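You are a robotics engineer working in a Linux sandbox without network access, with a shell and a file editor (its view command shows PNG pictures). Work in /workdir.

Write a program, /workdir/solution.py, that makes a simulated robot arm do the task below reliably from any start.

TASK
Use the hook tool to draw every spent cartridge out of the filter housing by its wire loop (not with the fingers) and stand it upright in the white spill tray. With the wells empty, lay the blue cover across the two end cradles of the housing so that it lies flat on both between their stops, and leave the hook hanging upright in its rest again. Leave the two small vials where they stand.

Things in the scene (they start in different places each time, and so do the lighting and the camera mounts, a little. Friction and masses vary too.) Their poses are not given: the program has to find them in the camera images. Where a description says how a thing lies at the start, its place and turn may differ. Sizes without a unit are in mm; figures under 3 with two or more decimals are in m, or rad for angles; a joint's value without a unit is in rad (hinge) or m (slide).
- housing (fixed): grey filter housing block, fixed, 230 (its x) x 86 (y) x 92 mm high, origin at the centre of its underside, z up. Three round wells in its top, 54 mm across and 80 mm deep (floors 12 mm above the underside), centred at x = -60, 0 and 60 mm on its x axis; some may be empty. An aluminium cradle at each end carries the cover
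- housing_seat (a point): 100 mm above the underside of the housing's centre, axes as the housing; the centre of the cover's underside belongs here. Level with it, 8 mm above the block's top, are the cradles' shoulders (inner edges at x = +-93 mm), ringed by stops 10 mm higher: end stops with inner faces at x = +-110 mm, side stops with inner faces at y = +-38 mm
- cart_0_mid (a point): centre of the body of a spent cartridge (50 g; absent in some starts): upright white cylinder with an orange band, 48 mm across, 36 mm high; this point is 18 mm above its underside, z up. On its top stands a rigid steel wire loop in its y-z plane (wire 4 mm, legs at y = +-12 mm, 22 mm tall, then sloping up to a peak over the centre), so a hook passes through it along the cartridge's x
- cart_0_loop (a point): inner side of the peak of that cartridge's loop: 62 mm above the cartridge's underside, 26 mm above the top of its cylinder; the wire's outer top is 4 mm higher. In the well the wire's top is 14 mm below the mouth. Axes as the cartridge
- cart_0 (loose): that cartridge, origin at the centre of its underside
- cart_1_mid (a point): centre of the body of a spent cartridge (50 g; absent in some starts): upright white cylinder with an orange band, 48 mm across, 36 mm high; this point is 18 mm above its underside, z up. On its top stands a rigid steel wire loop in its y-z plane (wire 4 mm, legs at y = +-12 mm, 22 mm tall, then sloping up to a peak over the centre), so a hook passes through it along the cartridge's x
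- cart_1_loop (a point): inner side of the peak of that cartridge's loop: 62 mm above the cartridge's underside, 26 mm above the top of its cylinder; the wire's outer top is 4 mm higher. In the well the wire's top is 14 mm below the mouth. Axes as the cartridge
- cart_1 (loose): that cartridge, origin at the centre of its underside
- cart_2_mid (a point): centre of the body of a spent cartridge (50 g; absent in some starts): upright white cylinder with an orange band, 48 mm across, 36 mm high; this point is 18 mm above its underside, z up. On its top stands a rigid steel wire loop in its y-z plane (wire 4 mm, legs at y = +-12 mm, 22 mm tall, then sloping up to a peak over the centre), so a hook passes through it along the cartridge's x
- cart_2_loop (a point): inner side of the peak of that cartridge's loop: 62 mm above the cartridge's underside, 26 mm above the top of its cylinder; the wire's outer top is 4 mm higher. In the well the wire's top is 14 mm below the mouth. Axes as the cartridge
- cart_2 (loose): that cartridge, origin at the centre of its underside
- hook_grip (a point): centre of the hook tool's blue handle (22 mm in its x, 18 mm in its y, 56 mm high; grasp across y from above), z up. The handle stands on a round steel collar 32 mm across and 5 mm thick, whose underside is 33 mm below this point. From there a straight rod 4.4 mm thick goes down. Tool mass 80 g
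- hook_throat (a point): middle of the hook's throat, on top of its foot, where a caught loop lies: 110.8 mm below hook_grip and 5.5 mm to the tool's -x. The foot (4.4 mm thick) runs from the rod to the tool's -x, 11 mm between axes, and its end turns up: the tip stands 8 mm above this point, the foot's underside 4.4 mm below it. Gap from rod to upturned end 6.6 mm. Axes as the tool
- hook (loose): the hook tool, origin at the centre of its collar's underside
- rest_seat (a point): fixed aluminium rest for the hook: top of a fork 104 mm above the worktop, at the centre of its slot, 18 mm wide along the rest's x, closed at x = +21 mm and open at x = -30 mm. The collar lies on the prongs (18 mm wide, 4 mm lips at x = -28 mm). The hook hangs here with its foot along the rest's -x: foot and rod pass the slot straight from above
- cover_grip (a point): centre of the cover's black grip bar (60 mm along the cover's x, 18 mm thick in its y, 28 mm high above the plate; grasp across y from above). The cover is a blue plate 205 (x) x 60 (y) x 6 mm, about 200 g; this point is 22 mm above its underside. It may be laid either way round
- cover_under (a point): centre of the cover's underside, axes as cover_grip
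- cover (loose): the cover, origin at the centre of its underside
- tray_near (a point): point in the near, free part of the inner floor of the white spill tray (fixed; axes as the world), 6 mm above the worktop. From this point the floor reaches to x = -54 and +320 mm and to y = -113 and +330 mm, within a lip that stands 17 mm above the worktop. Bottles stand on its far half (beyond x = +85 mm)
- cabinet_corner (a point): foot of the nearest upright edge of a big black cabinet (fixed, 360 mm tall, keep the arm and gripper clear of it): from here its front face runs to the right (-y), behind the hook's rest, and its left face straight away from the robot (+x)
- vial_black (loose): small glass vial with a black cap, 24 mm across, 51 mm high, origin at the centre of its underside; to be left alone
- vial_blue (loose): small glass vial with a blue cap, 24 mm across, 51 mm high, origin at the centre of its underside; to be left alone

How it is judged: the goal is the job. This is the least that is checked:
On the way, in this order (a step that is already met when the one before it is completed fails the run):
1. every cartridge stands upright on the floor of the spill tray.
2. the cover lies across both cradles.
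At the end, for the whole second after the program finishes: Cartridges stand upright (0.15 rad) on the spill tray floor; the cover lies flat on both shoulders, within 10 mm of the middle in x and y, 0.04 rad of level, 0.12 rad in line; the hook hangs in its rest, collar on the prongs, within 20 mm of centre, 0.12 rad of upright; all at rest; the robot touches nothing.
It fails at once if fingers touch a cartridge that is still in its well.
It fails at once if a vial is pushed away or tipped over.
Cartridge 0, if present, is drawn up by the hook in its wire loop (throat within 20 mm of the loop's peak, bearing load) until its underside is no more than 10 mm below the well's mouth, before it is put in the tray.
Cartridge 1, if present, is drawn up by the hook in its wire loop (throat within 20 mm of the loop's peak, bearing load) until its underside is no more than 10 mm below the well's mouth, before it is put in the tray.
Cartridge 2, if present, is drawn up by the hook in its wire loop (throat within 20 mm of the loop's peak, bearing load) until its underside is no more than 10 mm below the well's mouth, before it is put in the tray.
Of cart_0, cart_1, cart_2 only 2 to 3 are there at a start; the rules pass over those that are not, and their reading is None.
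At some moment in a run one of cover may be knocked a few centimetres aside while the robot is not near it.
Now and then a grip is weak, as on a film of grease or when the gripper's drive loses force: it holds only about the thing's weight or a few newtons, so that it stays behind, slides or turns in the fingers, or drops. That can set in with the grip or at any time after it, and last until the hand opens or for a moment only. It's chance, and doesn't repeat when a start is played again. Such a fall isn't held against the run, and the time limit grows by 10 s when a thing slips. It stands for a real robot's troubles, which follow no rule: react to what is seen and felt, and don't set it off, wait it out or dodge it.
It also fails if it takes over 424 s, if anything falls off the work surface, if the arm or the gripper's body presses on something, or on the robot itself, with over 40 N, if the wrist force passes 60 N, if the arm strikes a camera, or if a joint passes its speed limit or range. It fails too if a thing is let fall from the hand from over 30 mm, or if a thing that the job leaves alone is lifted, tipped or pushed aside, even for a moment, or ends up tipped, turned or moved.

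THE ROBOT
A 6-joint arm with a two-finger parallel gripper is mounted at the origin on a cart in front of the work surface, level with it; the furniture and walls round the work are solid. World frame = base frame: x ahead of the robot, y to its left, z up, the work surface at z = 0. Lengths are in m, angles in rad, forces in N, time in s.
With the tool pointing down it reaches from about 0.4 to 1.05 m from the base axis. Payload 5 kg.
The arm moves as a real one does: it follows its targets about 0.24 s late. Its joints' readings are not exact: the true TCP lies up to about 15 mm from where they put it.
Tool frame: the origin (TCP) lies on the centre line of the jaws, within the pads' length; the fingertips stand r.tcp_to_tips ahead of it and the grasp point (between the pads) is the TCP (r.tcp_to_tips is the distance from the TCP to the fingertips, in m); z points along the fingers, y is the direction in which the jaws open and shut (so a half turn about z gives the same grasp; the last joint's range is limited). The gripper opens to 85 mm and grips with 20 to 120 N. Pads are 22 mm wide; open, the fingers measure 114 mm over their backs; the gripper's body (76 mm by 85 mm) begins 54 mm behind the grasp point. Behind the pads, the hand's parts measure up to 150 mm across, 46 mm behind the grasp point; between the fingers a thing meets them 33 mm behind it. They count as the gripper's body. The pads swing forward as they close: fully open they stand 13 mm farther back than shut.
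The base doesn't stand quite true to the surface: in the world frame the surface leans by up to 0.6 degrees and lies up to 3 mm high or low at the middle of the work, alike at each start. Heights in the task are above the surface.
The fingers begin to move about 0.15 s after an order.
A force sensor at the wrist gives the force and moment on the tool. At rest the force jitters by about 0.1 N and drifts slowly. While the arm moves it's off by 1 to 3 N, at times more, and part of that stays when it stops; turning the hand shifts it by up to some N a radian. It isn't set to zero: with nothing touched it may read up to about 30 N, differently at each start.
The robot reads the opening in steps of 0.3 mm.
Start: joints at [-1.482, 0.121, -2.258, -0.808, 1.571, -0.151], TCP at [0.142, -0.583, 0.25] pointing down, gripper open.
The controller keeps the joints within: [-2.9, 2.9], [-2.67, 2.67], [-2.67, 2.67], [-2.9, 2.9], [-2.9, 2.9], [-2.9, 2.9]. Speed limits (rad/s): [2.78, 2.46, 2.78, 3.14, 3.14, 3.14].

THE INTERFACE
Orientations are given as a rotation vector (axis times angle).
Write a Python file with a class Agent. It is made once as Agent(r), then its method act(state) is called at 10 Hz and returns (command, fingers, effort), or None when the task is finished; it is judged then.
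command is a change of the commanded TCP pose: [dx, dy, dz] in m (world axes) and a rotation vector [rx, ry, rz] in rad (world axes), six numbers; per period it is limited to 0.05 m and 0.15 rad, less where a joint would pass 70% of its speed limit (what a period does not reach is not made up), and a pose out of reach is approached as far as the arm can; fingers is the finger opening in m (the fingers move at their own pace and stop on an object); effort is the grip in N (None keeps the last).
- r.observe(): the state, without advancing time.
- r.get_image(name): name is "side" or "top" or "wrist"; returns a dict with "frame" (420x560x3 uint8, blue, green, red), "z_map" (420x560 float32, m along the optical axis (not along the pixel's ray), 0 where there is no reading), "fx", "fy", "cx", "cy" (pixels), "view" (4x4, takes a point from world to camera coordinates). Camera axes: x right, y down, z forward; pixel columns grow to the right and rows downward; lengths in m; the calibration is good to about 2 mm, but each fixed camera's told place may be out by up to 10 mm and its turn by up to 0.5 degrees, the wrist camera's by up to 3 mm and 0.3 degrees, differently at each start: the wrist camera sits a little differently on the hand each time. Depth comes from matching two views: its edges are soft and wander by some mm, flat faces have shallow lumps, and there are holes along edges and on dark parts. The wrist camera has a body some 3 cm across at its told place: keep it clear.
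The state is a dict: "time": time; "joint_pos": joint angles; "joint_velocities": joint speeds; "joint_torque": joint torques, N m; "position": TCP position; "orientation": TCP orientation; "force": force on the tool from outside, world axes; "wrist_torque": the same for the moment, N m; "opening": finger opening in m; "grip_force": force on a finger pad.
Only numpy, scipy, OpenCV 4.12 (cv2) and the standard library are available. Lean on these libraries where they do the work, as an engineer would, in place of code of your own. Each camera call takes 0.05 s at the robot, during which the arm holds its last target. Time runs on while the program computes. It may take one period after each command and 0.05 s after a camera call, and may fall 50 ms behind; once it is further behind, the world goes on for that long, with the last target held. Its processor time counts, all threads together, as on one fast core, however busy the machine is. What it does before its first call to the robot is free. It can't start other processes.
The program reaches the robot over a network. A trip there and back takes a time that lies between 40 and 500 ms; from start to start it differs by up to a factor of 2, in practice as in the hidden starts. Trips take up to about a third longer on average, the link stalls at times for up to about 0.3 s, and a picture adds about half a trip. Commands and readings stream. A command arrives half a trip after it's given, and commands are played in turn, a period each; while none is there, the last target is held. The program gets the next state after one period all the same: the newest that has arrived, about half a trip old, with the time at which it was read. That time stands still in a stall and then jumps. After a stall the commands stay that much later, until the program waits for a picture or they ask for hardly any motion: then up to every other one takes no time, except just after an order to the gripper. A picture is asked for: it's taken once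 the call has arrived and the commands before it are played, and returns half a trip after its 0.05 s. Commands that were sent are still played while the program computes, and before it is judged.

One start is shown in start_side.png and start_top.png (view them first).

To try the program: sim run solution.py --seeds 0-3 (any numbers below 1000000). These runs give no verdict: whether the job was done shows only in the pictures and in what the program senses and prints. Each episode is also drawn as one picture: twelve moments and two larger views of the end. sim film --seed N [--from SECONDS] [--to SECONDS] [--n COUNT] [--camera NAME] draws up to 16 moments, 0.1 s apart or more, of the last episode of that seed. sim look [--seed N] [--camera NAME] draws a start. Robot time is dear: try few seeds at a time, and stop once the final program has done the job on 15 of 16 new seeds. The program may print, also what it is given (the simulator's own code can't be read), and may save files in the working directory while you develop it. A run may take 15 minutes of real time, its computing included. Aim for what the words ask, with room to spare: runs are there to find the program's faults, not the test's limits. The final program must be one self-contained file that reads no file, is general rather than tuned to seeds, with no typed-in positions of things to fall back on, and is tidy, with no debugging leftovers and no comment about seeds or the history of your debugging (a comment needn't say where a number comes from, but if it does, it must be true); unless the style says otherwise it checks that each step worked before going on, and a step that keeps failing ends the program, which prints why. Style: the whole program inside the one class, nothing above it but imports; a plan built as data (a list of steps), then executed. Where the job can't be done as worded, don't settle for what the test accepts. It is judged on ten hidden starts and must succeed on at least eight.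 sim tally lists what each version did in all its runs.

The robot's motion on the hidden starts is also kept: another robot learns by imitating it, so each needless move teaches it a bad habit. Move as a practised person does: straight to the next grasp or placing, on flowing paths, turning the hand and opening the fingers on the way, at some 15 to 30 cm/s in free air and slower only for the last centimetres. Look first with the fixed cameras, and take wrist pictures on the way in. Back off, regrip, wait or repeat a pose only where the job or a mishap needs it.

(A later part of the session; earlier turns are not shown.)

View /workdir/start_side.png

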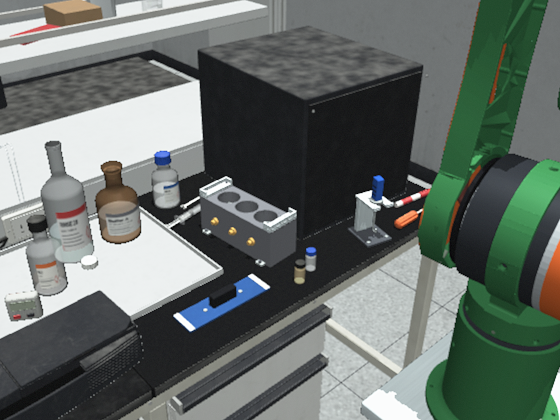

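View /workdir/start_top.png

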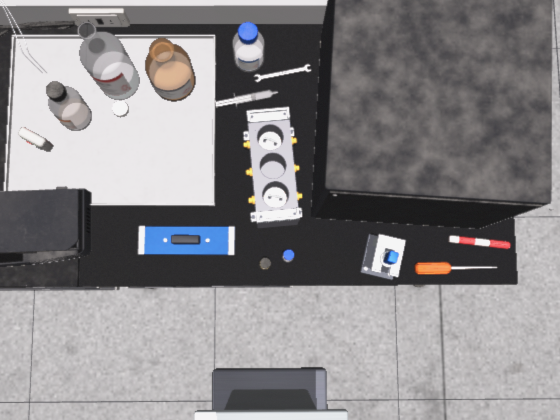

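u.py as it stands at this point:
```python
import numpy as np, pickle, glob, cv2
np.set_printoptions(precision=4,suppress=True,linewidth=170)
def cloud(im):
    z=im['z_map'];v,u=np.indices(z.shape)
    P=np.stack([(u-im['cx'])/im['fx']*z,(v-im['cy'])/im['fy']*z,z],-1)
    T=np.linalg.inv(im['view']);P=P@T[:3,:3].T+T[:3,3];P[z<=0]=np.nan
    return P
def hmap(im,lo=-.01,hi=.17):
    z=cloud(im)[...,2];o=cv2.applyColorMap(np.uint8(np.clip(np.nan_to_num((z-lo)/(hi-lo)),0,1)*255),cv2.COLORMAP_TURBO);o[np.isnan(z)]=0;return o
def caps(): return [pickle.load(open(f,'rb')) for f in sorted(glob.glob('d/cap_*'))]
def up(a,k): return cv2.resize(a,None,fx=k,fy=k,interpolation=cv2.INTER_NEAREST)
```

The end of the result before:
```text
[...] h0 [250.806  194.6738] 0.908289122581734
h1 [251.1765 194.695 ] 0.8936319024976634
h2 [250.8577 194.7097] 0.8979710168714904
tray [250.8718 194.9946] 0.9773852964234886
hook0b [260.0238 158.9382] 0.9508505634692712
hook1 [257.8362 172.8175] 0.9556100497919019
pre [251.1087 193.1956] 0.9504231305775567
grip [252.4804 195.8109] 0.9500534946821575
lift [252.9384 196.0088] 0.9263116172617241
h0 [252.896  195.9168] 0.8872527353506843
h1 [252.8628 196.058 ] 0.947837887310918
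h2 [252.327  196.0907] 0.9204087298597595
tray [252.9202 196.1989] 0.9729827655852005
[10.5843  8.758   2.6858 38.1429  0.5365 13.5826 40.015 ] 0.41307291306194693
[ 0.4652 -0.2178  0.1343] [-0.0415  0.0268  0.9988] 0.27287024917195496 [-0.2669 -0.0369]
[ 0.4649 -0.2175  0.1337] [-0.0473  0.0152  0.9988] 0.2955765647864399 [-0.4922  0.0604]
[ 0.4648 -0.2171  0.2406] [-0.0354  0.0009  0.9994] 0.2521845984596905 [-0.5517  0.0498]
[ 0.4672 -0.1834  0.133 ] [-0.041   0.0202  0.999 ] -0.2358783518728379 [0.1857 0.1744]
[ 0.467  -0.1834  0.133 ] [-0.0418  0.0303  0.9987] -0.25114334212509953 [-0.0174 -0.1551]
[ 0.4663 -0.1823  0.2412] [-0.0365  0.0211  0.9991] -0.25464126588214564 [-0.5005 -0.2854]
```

```bash
cd /workdir; sed -i 's/-.028+k\[5\]/-.028/' t4.py; cat >> t4.py <<'E'
V=mod(r.x[:7]);o=[]
for (im,c,R,p,con,Q),x in zip(obs,r.x[7:].reshape(-1,6)):
    Rr=R*Rot.from_rotvec(x[3:6]);a=up(cv2.convertScaleAbs(im['frame'][160:420,180:300],alpha=1.8),4)
    an=np.linspace(0,6.28,30)
    for q in proj(im,Rr.apply(np.vstack([V,np.c_[.016*np.cos(an),.016*np.sin(an),an*0-.028]]))+c+x[:3]):cv2.circle(a,np.int32((q-[180,160]+.5)*4),1,(0,0,255),-1)
    o.append(a)
cv2.imwrite('a.png',np.hstack(o[:4]))
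for t in 'h0 h1 h2 hook1 pre tray'.split():
    i=D[t];P=cloud(i);hsv=cv2.cvtColor(i['frame'],cv2.COLOR_BGR2HSV)
    Q=P[(abs(P[...,2])<.025)&(hsv[...,2]<70)]
    for tt in (.008,.004,.003,.002):
        k=np.linalg.lstsq(np.c_[Q[:,:2],np.ones(len(Q))],Q[:,2],rcond=None)[0]
        e=Q[:,:2]@k[:2]+k[2]-Q[:,2];Q=Q[abs(e)<tt]
    H=P[...,2]-P[...,:2]@k[:2]-k[2]
    print(t,[(h,round(float(np.median(H[abs(H-h)<.003]))*1e3,1)) for h in(.006,.048,.092,.104,.165) if (abs(H-h)<.003).sum()>1500])
E
python3 t4.py | tail -13
```

View /workdir/a.png

```text
[      10.4308        8.6757        2.5007       22.1276        0.5573 -1919067.5389       24.0139] 0.41539023068327197
[ 0.4643 -0.2174  0.1502] [-0.0166  0.0248  0.9996] 0.27971685385069445 [-0.4154  0.1842]
[ 0.4638 -0.2173  0.1497] [-0.0164  0.0189  0.9997] 0.298599114290658 [-0.6369  0.1955]
[ 0.4639 -0.2172  0.2566] [-0.0025  0.0035  1.    ] 0.2546423194675056 [-0.5862  0.0808]
[ 0.4662 -0.183   0.1491] [-0.0173  0.0167  0.9997] -0.23375483985365747 [0.2245 0.4257]
[ 0.466  -0.1828  0.149 ] [-0.0135  0.0181  0.9997] -0.24911089898718802 [-0.2085 -0.0245]
[ 0.4654 -0.1818  0.2573] [-0.0078  0.0076  0.9999] -0.2513938160542142 [-0.497  -0.1797]
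h0 [(0.006, 6.1), (0.048, 48.1), (0.092, 91.8), (0.104, 103.8)]
h1 [(0.006, 6.0), (0.048, 48.2), (0.092, 91.8), (0.104, 103.8), (0.165, 165.0)]
h2 [(0.006, 6.0), (0.048, 48.2), (0.092, 91.9), (0.104, 103.4), (0.165, 165.1)]
hook1 [(0.006, 7.2), (0.048, 49.0), (0.092, 91.7), (0.104, 104.0), (0.165, 164.7)]
pre [(0.006, 7.6), (0.048, 49.8), (0.104, 104.0), (0.165, 164.8)]
tray [(0.006, 5.9), (0.048, 48.2), (0.092, 91.7)]
```

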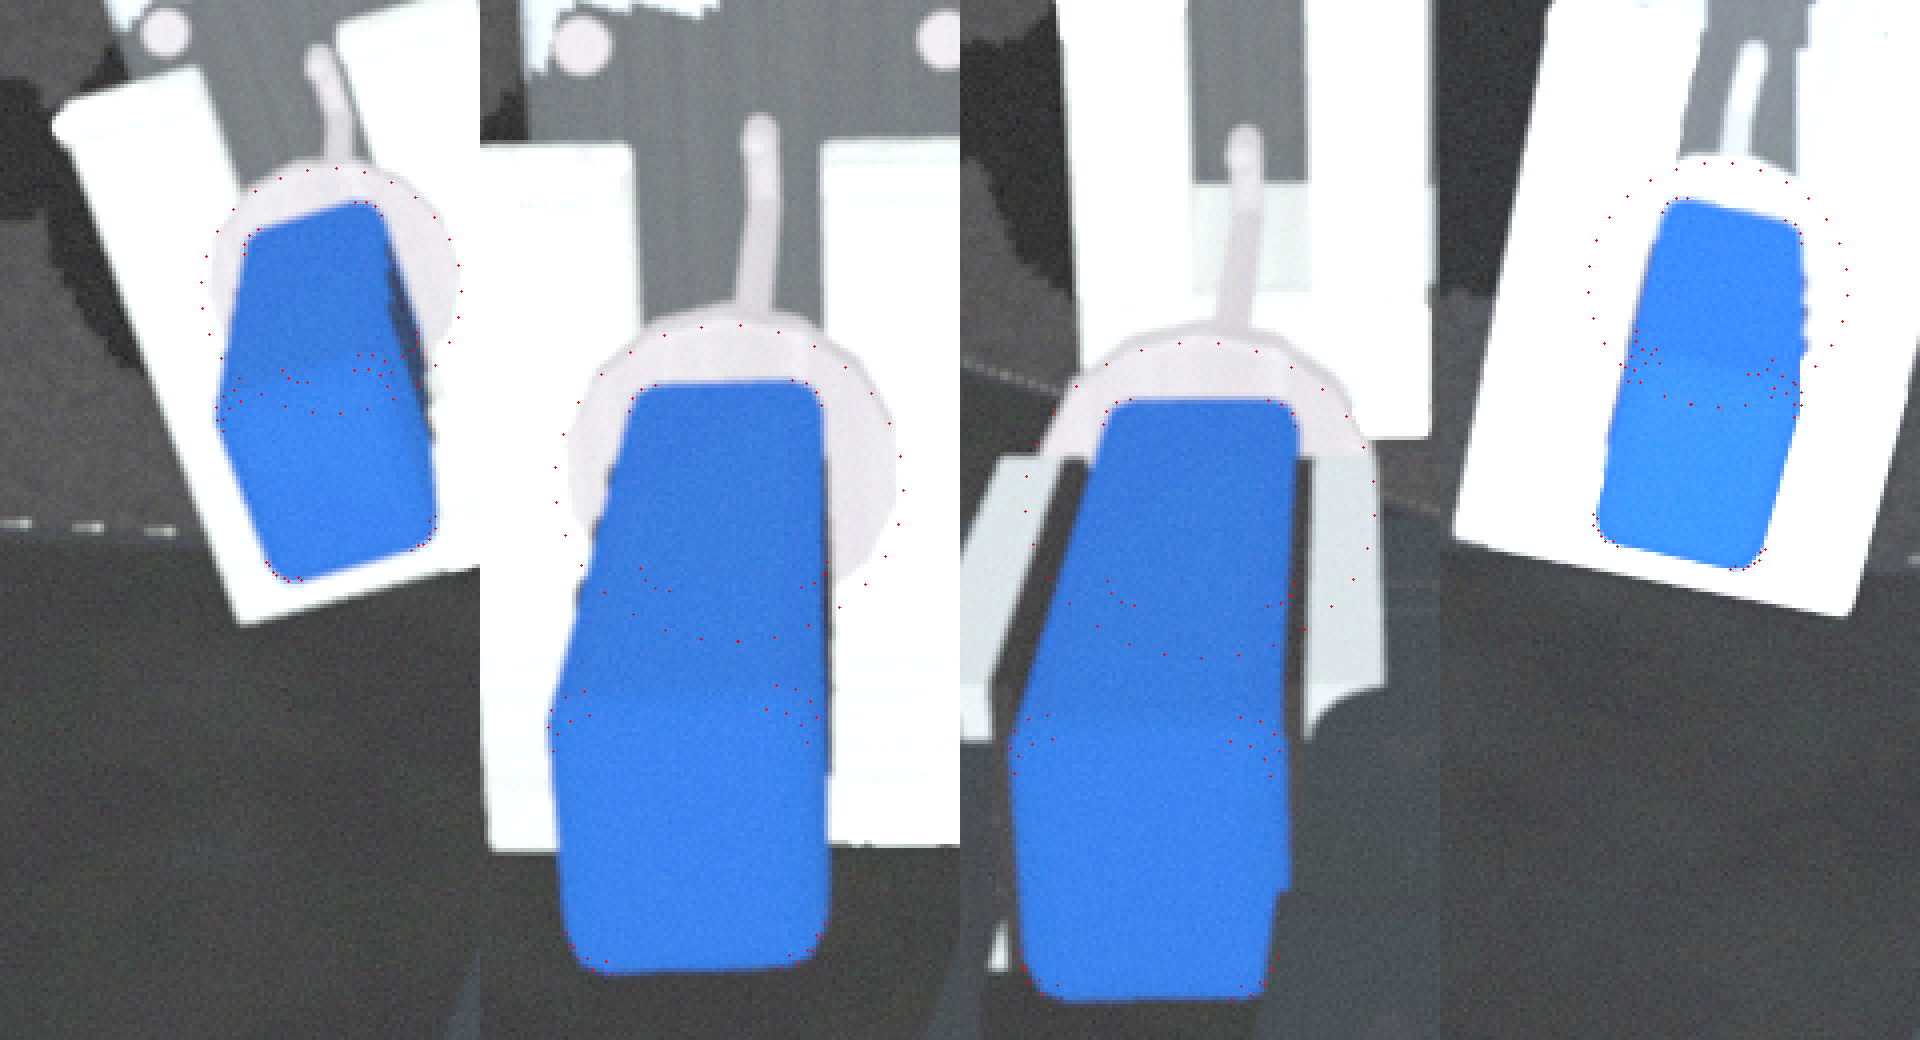

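```bash
cd /workdir; cat > solution.py <<'E'
import cv2
import numpy as np
from scipy import ndimage
from scipy.optimize import least_squares
from scipy.spatial.transform import Rotation


class Agent:
    """Draws the cartridges with the hook, hangs the hook up and lays the cover on the housing.

    Poses are 4x4 matrices in the bench frame, whose z = 0 is the worktop as last seen by the
    wrist camera; self.bench takes that frame to the frame of the arm's readings. The hook is held
    with its foot towards the wrist camera, so that foot and loop show in the same picture.
    Steps are generators that yield one command per period.
    """

    class Mishap(Exception):
        """A step did not have the expected result."""

    TRIES = 4
    FAST, CARRY, SLOW = 0.27, 0.20, 0.07

    WELLS = (-0.06, 0.0, 0.06)
    HOUSING_TOP, WELL_FLOOR, SEAT, TRAY_FLOOR = 0.092, 0.012, 0.100, 0.006
    BODY, PEAK = 0.036, 0.062       # cartridge: top of the cylinder, inside of the loop's peak
    PASS_HEIGHT = 0.0465            # throat above a cartridge's underside while passing the loop
    STAND_OFF = 0.0145              # throat behind the loop while the foot goes down or up
    THROAT = (-0.0055, 0.0, -0.1108)
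    TOE = (-0.011, 0.0, -0.113)     # bend at the end of the hook's foot
    HUNG = 0.137                    # height of the hook's grip in the rest
    COVER_GRIP = 0.028              # TCP above the cover's underside; the fingertips clear the plate
    HOOK_GRASP = np.diag([-1.0, 1.0, -1.0, 1.0])
    DOWN = np.diag([1.0, -1.0, -1.0, 1.0])

    SHOULDER, WRIST_LINK, WRIST_OFFSET, HAND_LINK = 0.3491, 0.2575, 0.0903, 0.2125
    FOLDED = 0.201                  # shoulder to wrist with the elbow just short of its limit
    LAST_JOINT = 2.86

    def __init__(self, r):
        self.r = r
        self.state = None
        self.target = None          # commanded x, y, z, yaw, pitch, roll
        self.fingers, self.effort = 0.085, 35.0
        self.bench = np.eye(4)
        self.mount = None           # hand frame to wrist camera frame
        self.held, self.in_hand = None, None
        self.housing = self.cabinet = self.tray = self.cover = self.rest = None
        self.housing_bench = self.rest_bench = None
        self.loop_yaw = {}
        self.program = self.run()

    def act(self, state):
        self.state = state
        command = next(self.program, None)
        return None if command is None else (command, self.fingers, self.effort)

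    # ------------------------------------------------------------------ plan

    def make_plan(self, wells):
        spots = [self.tray + (0.065, 0.06 + 0.075 * k) for k in reversed(range(len(wells)))]
        return [
            ("take the hook", self.take_hook, ()),
            *[(f"move cartridge {well} to the tray", self.move_cartridge, (well, spot))
              for well, spot in zip(wells, spots)],
            ("hang up the hook", self.hang_hook, ()),
            ("check the wells and the tray", self.check_tray, (len(wells),)),
            ("lay the cover", self.lay_cover, ()),
        ]

    def run(self):
        self.plan = [("survey the bench", self.survey, ())]
        while self.plan:
            name, step, args = self.plan.pop(0)
            for _ in range(self.TRIES):
                try:
                    yield from step(*args) or ()
                    break
                except self.Mishap as why:
                    print(f"{self.state['time']:.1f} s, {name}: {why}")
            else:
                print(f"Giving up: could not {name} in {self.TRIES} tries.")
                return
        print("Job done.")

    def require(self, condition, why):
        if not condition:
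            raise self.Mishap(why)

    # ----------------------------------------------------------------- steps

    def survey(self):
        self.target = self.to_vector(self.hand_reading())
        self.mount = self.r.get_image("wrist")["view"] @ self.hand_reading()
        top = self.look("top")
        self.housing = self.find_housing(top)
        self.cabinet = self.find_cabinet(top)
        self.tray = self.find_tray(top)
        self.rest = self.find_rest(top)
        wells = self.full_wells(top)
        self.require(wells, "no cartridge is seen in the housing")
        self.plan += self.make_plan(wells)

    def take_hook(self):
        self.fingers = 0.045
        yield from self.move(self.via(self.raised(self.rest, 0.075) @ self.HOOK_GRASP))
        picture = self.look()
        hook = self.find_hung_hook(picture)
        self.rest, self.rest_bench = hook, self.bench
        grasp = hook @ self.HOOK_GRASP
        yield from self.move(self.via(self.raised(grasp, 0.05), blend=0.015), self.via(grasp, 0.1))
        yield from self.close("hook", self.HOOK_GRASP)
        yield from self.move(self.via(self.raised(grasp, 0.135), self.CARRY, blend=0.04), wait=False)

    def move_cartridge(self, well, spot):
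        loop = yield from self.sight_loop(well)
        yield from self.draw(loop)
        yield from self.set_down(self.pose(*spot, self.TRAY_FLOOR, self.yaw(loop)))

    def sight_loop(self, well):
        centre = self.apply(self.housing, (self.WELLS[well], 0, self.WELL_FLOOR))
        guess = self.pose(*centre, self.loop_yaw.get(well, self.yaw(self.housing)))
        if self.housing_bench is not None:
            self.bench = self.housing_bench
        hover = self.via(self.throat_at(guess, -self.STAND_OFF, 0.108))
        yield from self.move(*self.round_cabinet(hover), hover)
        picture = self.look()
        self.measure_hook(picture)
        self.housing, self.housing_bench = self.refine_housing(picture), self.bench
        for other in range(3):
            wire = self.find_wire(picture, self.apply(self.housing, (self.WELLS[other], 0, self.WELL_FLOOR)))
            if wire is not None:
                self.loop_yaw[other] = wire
        self.require(well in self.loop_yaw, "the loop is not seen")
        centre = self.apply(self.housing, (self.WELLS[well], 0, self.WELL_FLOOR))
        return self.refine_cartridge(picture, self.pose(*centre, self.loop_yaw[well]))

    def draw(self, cartridge):
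        yield from self.move(
            self.via(self.throat_at(cartridge, -self.STAND_OFF, 0.094), 0.15, blend=0.008),
            self.via(self.throat_at(cartridge, -self.STAND_OFF, self.PASS_HEIGHT), self.SLOW, blend=0.001),
            self.via(self.throat_at(cartridge, 0.0005, self.PASS_HEIGHT), 0.035, blend=0.001),
            self.via(self.throat_at(cartridge, 0.0005, self.PEAK + 0.005), 0.04),
            self.via(self.throat_at(cartridge, 0.0, self.PEAK + 0.105), 0.12))
        self.check_hanging(self.look())

    def set_down(self, place):
        carry = self.PEAK + self.HOUSING_TOP + 0.02
        yield from self.move(self.via(self.throat_at(place, 0, carry), self.CARRY, blend=0.05),
                             self.via(self.throat_at(place, 0, self.PEAK + 0.03), self.CARRY))
        self.check_hanging(self.look())
        clear = -self.STAND_OFF - 0.004
        yield from self.move(
            self.via(self.throat_at(place, 0, self.PEAK + 0.006), self.SLOW),
            self.via(self.throat_at(place, 0, self.PASS_HEIGHT), 0.035, blend=0.001),
            self.via(self.throat_at(place, clear, self.PASS_HEIGHT), 0.05, blend=0.003),
            self.via(self.throat_at(place, clear, 0.135), self.CARRY, blend=0.04), wait=False)

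    def hang_hook(self):
        self.bench = self.rest_bench
        hover = self.via(self.carrying(self.raised(self.rest, 0.105)))
        yield from self.move(*self.round_cabinet(hover), hover)
        self.measure_hook(self.look())
        self.bench = self.rest_bench
        yield from self.move(self.via(self.carrying(self.raised(self.rest, 0.095)), 0.1, blend=0.005),
                             self.via(self.carrying(self.raised(self.rest, 0.015)), 0.13),
                             self.via(self.carrying(self.rest), 0.04))
        yield from self.release(0.045)
        yield from self.move(self.via(self.raised(self.rest, 0.085) @ self.HOOK_GRASP))
        hook = self.find_hung_hook(self.look())
        self.require(self.distance(hook, self.rest) < 0.01, "the hook is not in the middle of its rest")

    def check_tray(self, count):
        top = self.look("top")
        self.cover = self.find_cover(top)

    def lay_cover(self):
        self.fingers = 0.05
        hover = self.raised(self.cover, 0.13) @ self.DOWN
        yield from self.move(self.via(self.raised(hover, 0.06), blend=0.1), self.via(hover))
        self.cover = self.find_cover(self.look())
        grip = self.raised(self.DOWN, self.COVER_GRIP)
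        grasp = self.cover @ grip
        yield from self.move(self.via(self.raised(grasp, 0.055), blend=0.025),
                             self.via(self.raised(grasp, 0.02), 0.15), self.via(grasp, self.SLOW))
        yield from self.close("cover", np.linalg.inv(grip), 60.0)
        lift = self.via(self.raised(grasp, 0.15), self.CARRY, blend=0.04)
        self.bench = self.housing_bench
        seat = self.raised(self.housing, self.SEAT)
        yield from self.move(lift, self.via(self.carrying(seat @ self.pose(0, 0.04, 0.045)), blend=0.04),
                             self.via(self.carrying(self.raised(seat, 0.03)), self.CARRY))
        picture = self.look()
        self.in_hand = np.linalg.inv(picture["hand"]) @ self.find_cover(picture)
        yield from self.move(self.via(self.carrying(self.raised(seat, 0.018)), self.SLOW, blend=0.005),
                             self.via(self.carrying(self.raised(seat, 0.0005)), 0.035))
        yield from self.release(0.05)
        yield from self.move(self.via(self.raised(seat, 0.13) @ self.DOWN))
        self.cover = self.find_cover(self.look())
        error = np.linalg.inv(seat) @ self.cover
        self.require(np.abs(error[:2, 3]).max() < 0.009 and abs(error[2, 3]) < 0.003
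                     and self.tilt(error) < 0.025 and abs(self.yaw(error)) < 0.08,
                     "the cover does not lie flat between the stops")
        yield from self.pause(3)

    # ---------------------------------------------------------------- motion

    def carrying(self, pose):
        """Hand pose that puts the held thing at pose."""
        return pose @ np.linalg.inv(self.in_hand)

    def throat_at(self, cartridge, along, height):
        """Hand pose that puts the throat at a point of the cartridge's x-z plane, foot along +x."""
        return self.carrying(cartridge @ self.pose(along, 0, height, np.pi) @ self.pose(*np.negative(self.THROAT)))

    def via(self, hand, speed=FAST, blend=0.03):
        """Waypoint: target, speed on the way to it, and how far before it the corner is rounded."""
        return self.to_vector(self.bench @ hand), speed, blend

    def round_cabinet(self, goal):
        """Waypoints round the cabinet's corner, if the goal is on its other side."""
        start, end = self.pending[-1][0] if self.pending else self.target, goal[0]
        x, y = self.cabinet
        if (start[1] < y) == (end[1] < y):
            return []
        way = [self.via(self.pose(x - 0.11, y + 0.02, 0.275, -2.2) @ self.DOWN, blend=0.08),
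               self.via(self.pose(x - 0.06, y + 0.12, 0.27, -1.0) @ self.DOWN, blend=0.08)]
        return way if start[1] < y else way[::-1]

    pending = ()

    def move(self, *waypoints, wait=True):
        """Follow the waypoints in one motion; with wait=False they become the start of the next."""
        self.pending += waypoints
        if not wait:
            return
        waypoints, self.pending = self.pending, ()
        rest_force = self.state["force"]
        for target in self.trajectory(waypoints):
            yield self.command(target)
            if self.held and self.state["opening"] < 0.01:
                lost, self.held = self.held, None
                raise self.Mishap(f"the {lost} slipped out of the fingers")
            self.require(np.linalg.norm(self.state["force"] - rest_force) < 20, "the hand met an obstacle")

    def trajectory(self, waypoints, acceleration=0.6):
        """Targets, one per period, along the waypoints with rounded corners and bounded speed."""
        scale = np.array([1, 1, 1, 0.2, 0.2, 0.2])
        corners = np.array([self.target] + [w[0] for w in waypoints]) * scale
        legs = np.diff(corners, axis=0)
        lengths = np.linalg.norm(legs, axis=1) + 1e-9
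        u = np.linspace(0, 1, 41)[1:, None]
        points, limits = [corners[0]], [0.0]
        for k, (_, speed, blend) in enumerate(waypoints):
            corner, last = corners[k + 1], k + 1 == len(waypoints)
            cut = 0 if last else min(blend, 0.49 * lengths[k], 0.49 * lengths[k + 1])
            entry = corner - legs[k] * cut / lengths[k]
            points += list(points[-1] + u * (entry - points[-1]))
            limits += [speed] * len(u)
            if not last:
                leave = corner + legs[k + 1] * cut / lengths[k + 1]
                points += list((1 - u) ** 2 * entry + 2 * u * (1 - u) * corner + u ** 2 * leave)
                limits += list(np.linspace(speed, waypoints[k + 1][1], len(u)))
        points, speeds = np.array(points), np.array(limits)
        steps = np.diff(points, axis=0)
        ds = np.linalg.norm(steps, axis=1) + 1e-12
        curvature = np.linalg.norm(np.diff(steps / ds[:, None], axis=0), axis=1) / ds[1:]
        speeds[1:-1] = np.minimum(speeds[1:-1], np.sqrt(acceleration / (curvature + 1e-9)))
        speeds[-1] = 0
        for k in range(len(ds)):
            speeds[k + 1] = min(speeds[k + 1], np.sqrt(speeds[k] ** 2 + 2 * acceleration * ds[k]))
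        for k in reversed(range(len(ds))):
            speeds[k] = min(speeds[k], np.sqrt(speeds[k + 1] ** 2 + 2 * acceleration * ds[k]))
        times = np.r_[0, np.cumsum(2 * ds / (speeds[1:] + speeds[:-1]))]
        ticks = np.linspace(0, times[-1], int(np.ceil(times[-1] / 0.1)) + 1)[1:]
        return np.column_stack([np.interp(ticks, times, column) for column in points.T]) / scale

    def command(self, target):
        target = self.within_reach(target)
        turn = self.rotation(target) * self.rotation(self.target).inv()
        change = np.r_[target[:3] - self.target[:3], turn.as_rotvec()]
        self.target = target
        return change

    def within_reach(self, target):
        """Push a target outwards if the elbow cannot fold far enough for it."""
        axis = self.rotation(target).apply((0, 0, 1))
        wrist = target[:3] - self.HAND_LINK * axis
        swing = self.base_angle(wrist)
        outward = np.array([np.cos(swing), np.sin(swing), 0])
        link = np.cross(axis, np.cross((0, 0, 1), outward))
        joint = wrist - self.WRIST_LINK * link / np.linalg.norm(link) - (0, 0, self.SHOULDER)
        least = np.sqrt(max(self.FOLDED ** 2 - joint[2] ** 2, 0))
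        return target + np.r_[outward * max(least - joint @ outward, 0), 0, 0, 0]

    def base_angle(self, wrist):
        return np.arctan2(wrist[1], wrist[0]) - np.arcsin(self.WRIST_OFFSET / np.hypot(*wrist[:2]))

    def pause(self, periods):
        for _ in range(periods):
            yield np.zeros(6)

    def close(self, thing, in_hand, effort=35.0):
        yield from self.pause(2)
        self.fingers, self.effort = 0.0, effort
        for _ in range(25):
            yield from self.pause(1)
            if self.state["grip_force"] > 5 or self.state["opening"] < 0.019:
                break
        self.require(self.state["opening"] > 0.012, f"the fingers missed the {thing}")
        self.held, self.in_hand = thing, in_hand

    def release(self, opening):
        yield from self.pause(2)
        self.held, self.fingers = None, opening
        yield from self.pause(3)

    def hand_reading(self):
        return self.rigid(Rotation.from_rotvec(self.state["orientation"]), self.state["position"])

    def to_vector(self, hand):
        """Position and angles of a hand pose, with the yaw unwrapped as the last joint turns."""
        yaw, pitch, roll = Rotation.from_matrix((hand @ self.DOWN)[:3, :3]).as_euler("ZYX")
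        swing = self.base_angle(self.apply(hand, (0, 0, -self.HAND_LINK)))
        last_joint = (swing - yaw + 2.6) % (2 * np.pi) - 2.6
        clipped = swing - min(last_joint, self.LAST_JOINT)
        roll, pitch, _ = Rotation.from_euler("z", yaw - clipped).apply((roll, pitch, 0))
        return np.r_[hand[:3, 3], clipped, pitch, roll]

    @staticmethod
    def rotation(vector):
        return Rotation.from_euler("ZYX", vector[3:] + (0, 0, np.pi))

    # -------------------------------------------------------------- pictures

    def look(self, camera="wrist"):
        """Take a picture and express it in the bench frame that its view of the worktop gives."""
        picture = dict(self.r.get_image(camera), camera=camera)
        depth = np.where(picture["z_map"] > 0, picture["z_map"], np.nan)
        rows, columns = np.indices(depth.shape, dtype=np.float32)
        local = np.dstack([(columns - picture["cx"]) / picture["fx"] * depth,
                           (rows - picture["cy"]) / picture["fy"] * depth, depth])
        colour = picture["frame"].astype(np.float32)
        picture["grey"] = cv2.cvtColor(colour, cv2.COLOR_BGR2GRAY)
        picture["blueness"] = colour[..., 0] - colour[..., 2]
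        picture["blue"] = picture["blueness"] > np.maximum(0.4 * colour[..., 0], 22)
        eye = np.linalg.inv(picture["view"])
        sample = np.s_[::4, ::4]
        plain = ~picture["blue"][sample]
        bench = self.fit_bench(self.apply(eye, local[sample][plain]), picture["grey"][sample][plain], eye)
        eye = np.linalg.inv(bench) @ eye
        picture.update(eye=eye, view=np.linalg.inv(eye), points=self.apply(eye, local))
        if camera == "wrist":
            self.bench, picture["hand"] = bench, eye @ self.mount
        return picture

    def fit_bench(self, points, grey, eye):
        """Frame of the worktop from its dark pixels and the bright pixels of the tray's floor."""
        points = points - np.outer(grey > 90, (0, 0, self.TRAY_FLOOR))
        points = points[(np.abs(points[:, 2]) < 0.03) & ((grey < 60) | (grey > 90))]
        self.require(len(points) > 200, "the worktop is not in view")
        design = np.c_[points[:, :2] - eye[:2, 3], np.ones(len(points))]
        plane = np.array([0, 0, np.median(points[:, 2])])
        for band in (0.01, 0.006, 0.004, 0.003, 0.002):
            near = np.abs(design @ plane - points[:, 2]) < band
            plane = np.linalg.lstsq(design[near], points[near, 2], rcond=None)[0]
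        pivot = np.r_[eye[:2, 3], 0.1]
        lean = Rotation.from_rotvec((plane[1], -plane[0], 0))
        return self.rigid(lean, pivot + (0, 0, plane[2]) - lean.apply(pivot))

    def project(self, picture, points):
        local = self.apply(picture["view"], points)
        return local[..., :2] / local[..., 2:] * (picture["fx"], picture["fy"]) + (picture["cx"], picture["cy"])

    def on_plane(self, picture, pixels, plane):
        """Where the pixels' rays meet the x-y plane of a pose, in that pose's x and y."""
        eye = np.linalg.inv(plane) @ picture["eye"]
        rays = np.c_[(pixels - (picture["cx"], picture["cy"])) / (picture["fx"], picture["fy"]),
                     np.ones(len(pixels))] @ eye[:3, :3].T
        return eye[:2, 3] - rays[:, :2] * eye[2, 3] / rays[:, 2:]

    @staticmethod
    def regions(mask, least):
        """Masks of the connected regions with at least so many pixels, largest first."""
        kernel = np.ones((3, 3), np.uint8)
        clean = cv2.morphologyEx(cv2.morphologyEx(np.uint8(mask), cv2.MORPH_CLOSE, kernel), cv2.MORPH_OPEN, kernel)
        _, labels, stats, _ = cv2.connectedComponentsWithStats(clean, connectivity=4)
        areas = stats[1:, cv2.CC_STAT_AREA]
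        return [(labels == k + 1) & mask for k in np.argsort(-areas) if areas[k] >= least]

    @staticmethod
    def rectangle(points):
        """Centre, length, width and direction (within a quarter turn of +x) of points in x-y."""
        centre, (length, width), angle = cv2.minAreaRect(np.float32(points[:, :2]))
        if length < width:
            length, width, angle = width, length, angle + 90
        return np.array(centre), length, width, np.radians((angle + 90) % 180 - 90)

    def match_edges(self, picture, pixels, normals, weights, reach):
        """Shift in pixels that best lays an outline on the picture's edges, and its score (to 1)."""
        if "gradient" not in picture:
            picture["gradient"] = np.gradient(np.log(cv2.GaussianBlur(picture["grey"], (0, 0), 0.7) + 10))
        shifts = np.mgrid[-reach:reach + 0.1:0.5, -reach:reach + 0.1:0.5].reshape(2, -1).T
        places = np.float32(pixels + shifts[:, None])
        down, across = (cv2.remap(g, places, None, cv2.INTER_LINEAR) for g in picture["gradient"])
        agreement = (across * normals[:, 0] + down * normals[:, 1]) ** 2 / (across ** 2 + down ** 2 + 0.03 ** 2)
        scores = agreement @ weights / weights[weights > 0].sum()
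        best = scores.argmax()
        peak = np.maximum(scores - 0.9 * scores[best], 0) * (np.linalg.norm(shifts - shifts[best], axis=1) < 2.5)
        return peak @ shifts / (peak.sum() + 1e-12), scores[best]

    # ------------------------------------------------------- finding things

    def find_housing(self, top):
        height = top["points"][..., 2]
        for region in self.regions((height > 0.078) & (height < 0.125), 1000):
            centre, length, width, yaw = self.rectangle(top["points"][region])
            if abs(length - 0.235) < 0.025 and abs(width - 0.088) < 0.02:
                return self.pose(*centre, 0, yaw)
        raise self.Mishap("the housing is not seen")

    def find_cabinet(self, top):
        roofs = self.regions(np.abs(top["points"][..., 2] - 0.36) < 0.015, 5000)
        self.require(roofs, "the cabinet is not seen")
        corners = cv2.boxPoints(cv2.minAreaRect(np.float32(top["points"][roofs[0]][:, :2])))
        return corners[np.argmin(corners @ (1, -1))].astype(float)

    def find_tray(self, top):
        """The tray's near right corner."""
        floors = self.regions((np.abs(top["points"][..., 2] - 0.008) < 0.012) & (top["grey"] > 90) & ~top["blue"], 5000)
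        self.require(floors, "the tray is not seen")
        points = top["points"][ndimage.binary_opening(ndimage.binary_fill_holes(floors[0]), np.ones((15, 15)))
                               & floors[0]]
        return np.percentile(points[:, :2], 1, axis=0)

    def find_rest(self, top):
        """Rough pose of the hook's grip in its rest, which stands in front of the cabinet."""
        points = top["points"]
        height = points[..., 2]
        handles = self.regions(top["blue"] & (height > 0.11) & (height < 0.19) & (points[..., 0] < self.cabinet[0]), 25)
        self.require(handles, "the hook is not seen")
        centre = self.on_plane(top, np.argwhere(handles[0])[:, ::-1], self.pose(0, 0, self.HUNG + 0.005)).mean(0)
        near = (np.linalg.norm(points[..., :2] - centre, axis=-1) < 0.065) & (height > 0.06) & (top["grey"] > 90)
        self.require(near.sum() > 100, "the hook's rest is not seen")
        yaw = self.rectangle(self.on_plane(top, np.argwhere(near)[:, ::-1], self.pose(0, 0, 0.104)))[3]
        return self.pose(*centre, self.HUNG, (yaw + np.pi / 4) % (np.pi / 2) - np.pi / 4)

    def full_wells(self, picture):
        local = self.apply(np.linalg.inv(self.housing), picture["points"])
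        floors = [local[np.hypot(local[..., 0] - x, local[..., 1]) < 0.015][:, 2] for x in self.WELLS]
        return [k for k, z in enumerate(floors) if len(z) > 20 and 0.034 < np.median(z) < 0.085]

    def refine_housing(self, picture):
        """Lay the outline of the housing's top, with its three wells, round the points at its height."""
        points = picture["points"][::3, ::3].reshape(-1, 3)
        points = self.apply(np.linalg.inv(self.housing), points[np.abs(points[:, 2] - self.HOUSING_TOP) < 0.002])
        points = points[(np.abs(points[:, :2]) < (0.115, 0.07)).all(1)]
        self.require(len(points) > 300, "the housing's top is not seen")

        def outside(change):
            x, y, _ = self.apply(np.linalg.inv(self.pose(*change[:2], 0, change[2])), points).T
            wells = 0.027 - np.hypot(x[:, None] - self.WELLS, y[:, None]).min(1)
            return np.maximum(np.max([wells, np.abs(y) - 0.043, np.abs(x) - 0.115], axis=0) + 0.0015, 0)

        change = least_squares(outside, np.zeros(3), loss="soft_l1", f_scale=0.002, x_scale=(1, 1, 10), max_nfev=30).x
        return self.housing @ self.pose(*change[:2], 0, change[2])

    def find_wire(self, picture, base):
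        """Yaw of a cartridge standing at base from the depth of its loop, or None if it is not seen."""
        points = picture["points"].reshape(-1, 3)
        points = points[np.abs(points[:, 2] - base[2] - 0.056) < 0.012] - base
        points = points[np.hypot(points[:, 0], points[:, 1]) < 0.018, :2]
        if len(points) < 60:
            return None
        spread, axes = np.linalg.eigh(np.cov(points.T))
        if spread[1] < max(0.005 ** 2, 4 * spread[0]):
            return None
        return np.arctan(axes[1, 0] / axes[0, 0])

    def refine_cartridge(self, picture, guess):
        """Match the rim of the cartridge's top and the dark feet of its loop to the picture's edges."""
        circles = [(0.024, 0.0, 32), (0.004, 0.012, 16), (0.004, -0.012, 16)]
        outline, ahead = (np.array([(r * np.cos(a), y + r * np.sin(a), self.BODY) for r, y, n in circles
                                    for a in np.arange(n) * 2 * np.pi / n + lead]) for lead in (0, 0.01))
        matches = []
        for turn in np.linspace(-0.18, 0.18, 7):
            pose = guess @ self.pose(0, 0, 0, turn)
            pixels = self.project(picture, self.apply(pose, outline))
            normals = (self.project(picture, self.apply(pose, ahead)) - pixels)[:, ::-1] * (1, -1)
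            normals /= np.linalg.norm(normals, axis=1, keepdims=True)
            matches.append((*self.match_edges(picture, pixels, normals, np.ones(len(pixels)), 8), turn))
        shift, score, turn = max(matches, key=lambda match: match[1])
        self.require(score > 0.35, "the cartridge's outline is not clear")
        lid = self.raised(guess, self.BODY)
        centre = self.on_plane(picture, self.project(picture, lid[None, :3, 3]) + shift, lid)[0]
        return guess @ self.pose(*centre, 0, turn)

    def check_hanging(self, picture):
        self.measure_hook(picture)
        points = picture["points"] - self.apply(picture["hand"] @ self.in_hand, self.THROAT)
        lid = (np.hypot(points[..., 0], points[..., 1]) < 0.024) & (np.abs(points[..., 2] + 0.026) < 0.012)
        self.require(lid.sum() > 1500, "no cartridge hangs on the hook")

    def find_hung_hook(self, picture):
        points = picture["points"][picture["blue"]]
        points = points[(np.abs(points[:, 2] - self.HUNG - 0.028) < 0.004)
                        & (np.linalg.norm(points[:, :2] - self.rest[:2, 3], axis=1) < 0.05)]
        self.require(len(points) > 300, "the hook is not in its rest")
        guess = self.pose(*np.median(points[:, :2], axis=0), self.HUNG, self.yaw(self.rest))
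        hook = self.fit_hook(picture, guess, (30, 30, 1))
        self.require(self.tilt(hook) < 0.1 and abs(hook[2, 3] - self.HUNG) < 0.003, "the hook is askew in its rest")
        return self.pose(*hook[:2, 3], self.HUNG, self.yaw(hook))

    def measure_hook(self, picture):
        """Update the hook's pose in the hand."""
        hook = self.fit_hook(picture, picture["hand"] @ self.in_hand, (30, 1, 1000), with_foot=True)
        self.in_hand = np.linalg.inv(picture["hand"]) @ hook

    def fit_hook(self, picture, guess, stiffness, with_foot=False):
        """Fit the handle to its blue outline and depth; stiffness resists turns away from the guess."""
        near = np.linalg.norm(picture["points"] - guess[:3, 3], axis=-1) < 0.055
        handles = self.regions(picture["blue"] & near, 500)
        self.require(handles, "the hook's handle is not seen")
        handle, kernel = np.uint8(ndimage.binary_fill_holes(handles[0])), np.ones((13, 13), np.uint8)
        surface = picture["points"][(cv2.erode(handle, kernel) > 0) & near]
        surface = surface[::len(surface) // 150 + 1]
        blueness = picture["blueness"]
        level = blueness - np.maximum(0.5 * cv2.dilate(blueness, kernel[:5, :5]), 14)
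        inside = np.uint8(level > 0) & cv2.dilate(handle, kernel)
        outline = max(cv2.findContours(inside, cv2.RETR_EXTERNAL, cv2.CHAIN_APPROX_NONE)[0], key=len)[::2, 0]
        half = np.array([0.0105, 0.0087, 0.028])
        corners = np.array([(i * (half[0] - 0.0025 + r * np.cos(a)), j * (half[1] - 0.0025 + r * np.sin(a)), z)
                            for r, z in ((0.0025, -0.024), (0.0025, 0.026), (0.0019, 0.028))
                            for a in np.linspace(0, np.pi / 2, 4) for i in (1, -1) for j in (1, -1)])

        def moved(change):
            return guess @ self.rigid(Rotation.from_rotvec(change[3:]), change[:3])

        def misfit(change, toe):
            hook = moved(change)
            pixels = self.project(picture, self.apply(hook, corners))
            hull = pixels[cv2.convexHull(np.float32(pixels), returnPoints=False)[:, 0]]
            sides = np.roll(hull, -1, axis=0) - hull
            normals = sides[:, ::-1] * (1, -1) / np.linalg.norm(sides, axis=1, keepdims=True)
            edge = (outline @ normals.T - (hull * normals).sum(1)).max(1) + 0.45
            depth = (np.abs(self.apply(np.linalg.inv(hook), surface)) - half).max(1)
            foot = [] if toe is None else np.tile(self.project(picture, self.apply(hook, self.TOE)) - toe, 30)
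            return np.r_[edge / 0.5, depth / 0.001, change[3:] * stiffness, foot]

        def solve(start, toe=None):
            return least_squares(misfit, start, args=(toe,), loss="soft_l1", x_scale=[0.001] * 3 + [0.02] * 3,
                                 ftol=1e-4, max_nfev=30).x

        change = solve(np.zeros(6))
        toe = self.find_toe(picture, moved(change)) if with_foot else None
        return moved(change if toe is None else solve(change, toe))

    def find_toe(self, picture, hook):
        """Pixel of the rounded end of the hook's foot, or None if it is not clear."""
        toe = self.apply(hook, self.TOE)
        heel, end = self.project(picture, np.array([self.apply(hook, (0, 0, self.TOE[2])), toe]))
        radius = picture["fx"] * 0.0022 / self.apply(picture["view"], toe)[2]
        along = (end - heel) / np.linalg.norm(end - heel)
        across = along[::-1] * (-1, 1)
        cap = [np.cos(a) * along + np.sin(a) * across for a in np.linspace(-1.2, 1.2, 9)]
        outline = [(end + radius * normal, normal, 1.5) for normal in cap]
        for side in (radius * across, -radius * across):
            outline += [(end + side - k * along, across, 1.0) for k in range(0, 16, 2)]
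            outline += [(end + side + (radius + k) * along, across, -1.0) for k in (1, 3, 5)]
        shift, score = self.match_edges(picture, *map(np.array, zip(*outline)), 8)
        return end + shift if score > 0.6 else None

    def find_cover(self, picture):
        """Pose of the cover from its blue plate, with its +x away from the robot or to the right."""
        for plate in self.regions(picture["blue"], 600):
            points = picture["points"][ndimage.binary_erosion(plate, iterations=4)]
            points = points[np.isfinite(points[:, 2])]
            if len(points) < 200:
                continue
            plane = self.fit_plane(points[::len(points) // 3000 + 1])
            contours, _ = cv2.findContours(np.uint8(plate), cv2.RETR_LIST, cv2.CHAIN_APPROX_NONE)
            shapes = [self.rectangle(self.on_plane(picture, c[:, 0], plane)) for c in sorted(contours, key=len)]
            centre, length, width, yaw = shapes[-1]
            if length < 0.075 or abs(width - 0.06) > 0.012:
                continue
            yaw = (yaw + 0.75 * np.pi) % np.pi - 0.75 * np.pi
            along = np.array([np.cos(yaw), np.sin(yaw)])
            screws = [(c - centre) @ along for c, a, b, _ in shapes if 0.005 < b <= a < 0.012]
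            if length < 0.172 and screws:
                centre = centre + along * (max(screws) - 0.044)
            return plane @ self.pose(*centre, -0.006, yaw)
        raise self.Mishap("the cover is not seen")

    # -------------------------------------------------------------- geometry

    def fit_plane(self, points):
        """Pose whose x-y plane passes through most of the points."""
        near = points
        for _ in range(4):
            centre = near.mean(0)
            normal = np.linalg.eigh(np.cov(near.T))[1][:, 0]
            away = np.abs((points - centre) @ normal)
            near = points[away <= 3 * np.median(away)]
        return self.rigid(Rotation.align_vectors([normal * np.sign(normal[2])], [(0, 0, 1)])[0], centre)

    @staticmethod
    def rigid(rotation, position):
        pose = np.eye(4)
        pose[:3, :3], pose[:3, 3] = rotation.as_matrix(), position
        return pose

    def pose(self, x, y, z, yaw=0.0):
        return self.rigid(Rotation.from_euler("z", yaw), (x, y, z))

    def raised(self, pose, height):
        return self.pose(0, 0, height) @ pose

    @staticmethod
    def apply(pose, points):
        return np.asarray(points) @ pose[:3, :3].T + pose[:3, 3]

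    @staticmethod
    def yaw(pose):
        return np.arctan2(pose[1, 0], pose[0, 0])

    @staticmethod
    def tilt(pose):
        return np.arccos(np.clip(pose[2, 2], -1, 1))

    @staticmethod
    def distance(a, b):
        return np.linalg.norm(a[:3, 3] - b[:3, 3])
E
cat > off.py <<'E'
from u import *
import time
from solution import Agent, Rotation
class R:
    def get_image(s,n): return s.im
def mk():
    r=R();a=Agent(r)
    def look(im,n='wrist'):
        r.im=im;return a.look(n)
    return a,look
def pv(T): return np.r_[T[:3,3]*1e3,Rotation.from_matrix(T[:3,:3]).as_euler('ZYX')].round(3)
E
cat > t5.py <<'E'
from off import *
for c in caps():
    a,look=mk();t=look(c['top'],'top');a.housing=a.find_housing(t);a.cabinet=a.find_cabinet(t)
    print(pv(a.housing)[[0,1,3]],a.cabinet,a.find_tray(t),pv(a.find_rest(t))[[0,1,3]],a.full_wells(t),pv(a.find_cover(t)))
for f in sorted(glob.glob('d/ex_*')):
    log,ims=pickle.load(open(f,'rb'));D={i['tag']:i for i in ims};a,look=mk()
    a.state=D['grip']['st'];a.mount=D['grip']['view']@a.hand_reading()
    t=look(ims[0],'top');a.housing=a.find_housing(t);a.cabinet=a.find_cabinet(t);a.rest=a.find_rest(t);print('top',pv(a.housing),pv(a.rest))
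    for k in('hook0b','hook1','pre'): t0=time.time();print(k,pv(a.find_hung_hook(look(D[k]))),time.time()-t0)
    a.in_hand=a.HOOK_GRASP
    for k in('lift','h0','h1','h2','tray'):
        t0=time.time();p=look(D[k]);a.measure_hook(p);dt=time.time()-t0
        print(k,pv(a.in_hand@a.HOOK_GRASP),a.apply(a.in_hand,a.THROAT)*1e3,a.apply(np.linalg.inv(p['hand'])@a.fit_hook(p,p['hand']@a.in_hand,(30,1,1000)),a.THROAT)*1e3,dt)
        if k[0]=='h':
            a.housing=a.refine_housing(p);print('   housing',pv(a.housing))
            for x in a.WELLS:
                b=a.apply(a.housing,(x,0,.012));y=a.find_wire(p,b)
                if y is not None:
                    try:print('     ',x,b,round(y,3),pv(a.refine_cartridge(p,a.pose(*b,y))))
                    except Exception as e:print(e)
    for k in('cover','cover2'):
        p=look(D[k]);C=a.find_cover(p);print(k,pv(C))
        for c in cv2.findContours(np.uint8(a.regions(p['blue'],600)[0]),1,1)[0]:print('    ',a.rectangle(a.on_plane(p,c[:,0],C@a.pose(0,0,.006))))
E
python3 t5.py
```

```text
[584.767  25.385  -0.102] [ 0.5558 -0.0838] [0.5929 0.1248] [ 459.168 -224.645   -0.03 ] [0, 1, 2] [503.393 250.63    1.073  -1.747  -0.011  -0.028]
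[629.989  38.555   0.117] [ 0.5418 -0.0731] [0.5785 0.1353] [ 442.115 -205.567   -0.042] [0, 2] [464.714 241.996  -0.695  -1.777   0.017  -0.005]
[607.997  33.582  -0.12 ] [ 0.5526 -0.0844] [0.5918 0.1222] [ 462.986 -180.739   -0.27 ] [0, 1] [526.366 262.068   0.836  -1.513  -0.006   0.042]
[649.837  30.218   0.032] [ 0.5506 -0.0928] [0.5856 0.1164] [ 461.882 -222.853    0.274] [1, 2] [488.415 194.904  -0.35   -1.262  -0.011  -0.012]
[629.412  12.474  -0.094] [ 0.5412 -0.08  ] [0.5799 0.1243] [ 439.571 -177.019    0.266] [0, 1, 2] [498.906 229.089  -1.002  -1.505   0.003   0.076]
[630.96   31.658  -0.091] [ 0.5485 -0.0853] [0.586  0.1212] [ 453.341 -264.036   -0.098] [0, 1, 2] [502.068 245.65   -0.058  -1.55    0.031  -0.002]
top [649.837  30.218   0.      0.032   0.      0.   ] [ 461.882 -222.853  137.       0.274    0.       0.   ]
hook0b [ 465.2   -218.425  137.       0.263    0.       0.   ] 0.11572504043579102
hook1 [ 465.08  -218.211  137.       0.277    0.       0.   ] 0.08392620086669922
pre [ 464.784 -217.985  137.       0.3      0.       0.   ] 0.08021354675292969
lift [-0.71  -0.386  4.224  0.016 -0.015  0.01 ] [  3.108   -1.4503 115.0898] [  3.5248  -1.8511 115.1153] 0.10719919204711914
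h0 [-0.629 -0.364  4.271  0.02  -0.021  0.01 ] [  2.5672  -1.4564 115.1558] [  2.9978  -1.9203 115.1719] 0.15168309211730957
   housing [655.399  37.869   0.      0.011   0.      0.   ]
      0.0 [0.6554 0.0379 0.012 ] 0.046 [654.879  37.554  12.      0.046   0.      0.   ]
h1 [-0.657 -0.382  4.385  0.022 -0.02   0.01 ] [  2.6572  -1.472  115.2663] [  2.8992  -1.9716 115.2532] 0.09159684181213379
   housing [655.298  38.103   0.      0.013   0.      0.   ]
      0.0 [0.6553 0.0381 0.012 ] 0.012 [655.297  37.356  12.      0.012   0.      0.   ]
      0.06 [0.7153 0.0389 0.012 ] 0.477 [714.445  39.808  12.      0.477   0.      0.   ]
h2 [-0.625 -0.373  4.313  0.022 -0.02   0.011] [  2.6714  -1.4679 115.1951] [  2.9779  -1.919  115.2033] 0.0751652717590332
   housing [655.472  38.335   0.      0.025   0.      0.   ]
      0.06 [0.7155 0.0398 0.012 ] 0.49 [714.53   39.733  12.      0.43    0.      0.   ]
tray [-0.639 -0.421  4.022  0.027 -0.019  0.01 ] [  2.7648  -1.449  114.9015] [  3.5296  -1.7649 114.9954] 0.0838620662689209
cover [450.844 199.768  -0.157  -1.261  -0.     -0.   ]
     (array([-0.0109, -0.0006]), 0.08031317591667175, 0.019996196031570435, np.float64(0.0009978533659948084))
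     (array([ 0.0446, -0.0001]), 0.009361003525555134, 0.009194312617182732, np.float64(0.4751350694237413))
     (array([ 0., -0.]), 0.17846359312534332, 0.060834482312202454, np.float64(-1.331580545039619e-07))
cover2 [450.591 198.988  -0.082  -1.261  -0.     -0.   ]
     (array([ 0.044 , -0.0001]), 0.008915888145565987, 0.008692281320691109, np.float64(0.4840055263825772))
     (array([0.0039, 0.    ]), 0.1695525348186493, 0.06040477007627487, np.float64(0.0))
top [607.997  33.582   0.     -0.12    0.      0.   ] [ 462.986 -180.739  137.      -0.27     0.       0.   ]
hook0b [ 467.018 -183.939  137.      -0.25     0.       0.   ] 0.10518097877502441
hook1 [ 466.998 -183.676  137.      -0.23     0.       0.   ] 0.06009864807128906
pre [ 466.963 -183.733  137.      -0.251    0.       0.   ] 0.06322503089904785
lift [-0.668  0.655  4.002  0.001 -0.023  0.008] [  2.3192  -0.2106 114.8946] [  3.259   -0.526  114.9897] 0.0992896556854248
h0 [-0.558  0.661  4.069  0.004 -0.027  0.009] [  1.9256  -0.3016 114.9732] [  2.8776  -0.5959 115.08  ] 0.09041905403137207
   housing [606.704  35.32    0.     -0.115   0.      0.   ]
      -0.06 [0.5471 0.0422 0.012 ] 0.047 [546.955  42.863  12.      0.107   0.      0.   ]
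      0.0 [0.6067 0.0353 0.012 ] -0.605 [606.017  35.893  12.     -0.605   0.      0.   ]
h1 [-0.496  0.671  4.058  0.006 -0.027  0.009] [  2.0074  -0.2698 114.9626] [  2.664   -0.534  115.0605] 0.08257055282592773
   housing [606.255  35.473   0.     -0.118   0.      0.   ]
      -0.06 [0.5467 0.0425 0.012 ] -0.098 [546.906  42.878  12.      0.082   0.      0.   ]
      0.0 [0.6063 0.0355 0.012 ] -0.649 [606.123  36.058  12.     -0.589   0.      0.   ]
h2 [-0.572  0.631  4.181  0.007 -0.026  0.009] [  2.0486  -0.3918 115.0814] [  2.752   -0.5308 115.2021] 0.08250284194946289
   housing [607.073  35.075   0.     -0.114   0.      0.   ]
      0.0 [0.6071 0.0351 0.012 ] 0.196 [610.838  35.901  12.      0.136   0.      0.   ]
tray [-0.606  0.66   3.905  0.007 -0.025  0.009] [  2.0937  -0.3185 114.8041] [  3.311   -0.6146 114.9707] 0.09315729141235352
cover [525.785 266.923   0.007  -1.506  -0.     -0.001]
     (array([-0.0109,  0.0008]), 0.08059404045343399, 0.019687196239829063, np.float64(0.0007456679403167233))
     (array([0.0447, 0.0001]), 0.008862645365297794, 0.008761517703533173, np.float64(-0.8601026948723428))
     (array([0., 0.]), 0.17895571887493134, 0.061215393245220184, np.float64(-1.331580545039619e-07))
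cover2 [525.204 266.709  -0.03   -1.507  -0.001  -0.001]
     (array([-0.011 ,  0.0012]), 0.08040261268615723, 0.020532594993710518, np.float64(0.0032263894920092737))
     (array([0.0448, 0.0002]), 0.009085254743695259, 0.008974653668701649, np.float64(-0.8600549577098031))
     (array([0., 0.]), 0.17933504283428192, 0.06068165972828865, np.float64(-1.331580545039619e-07))
```

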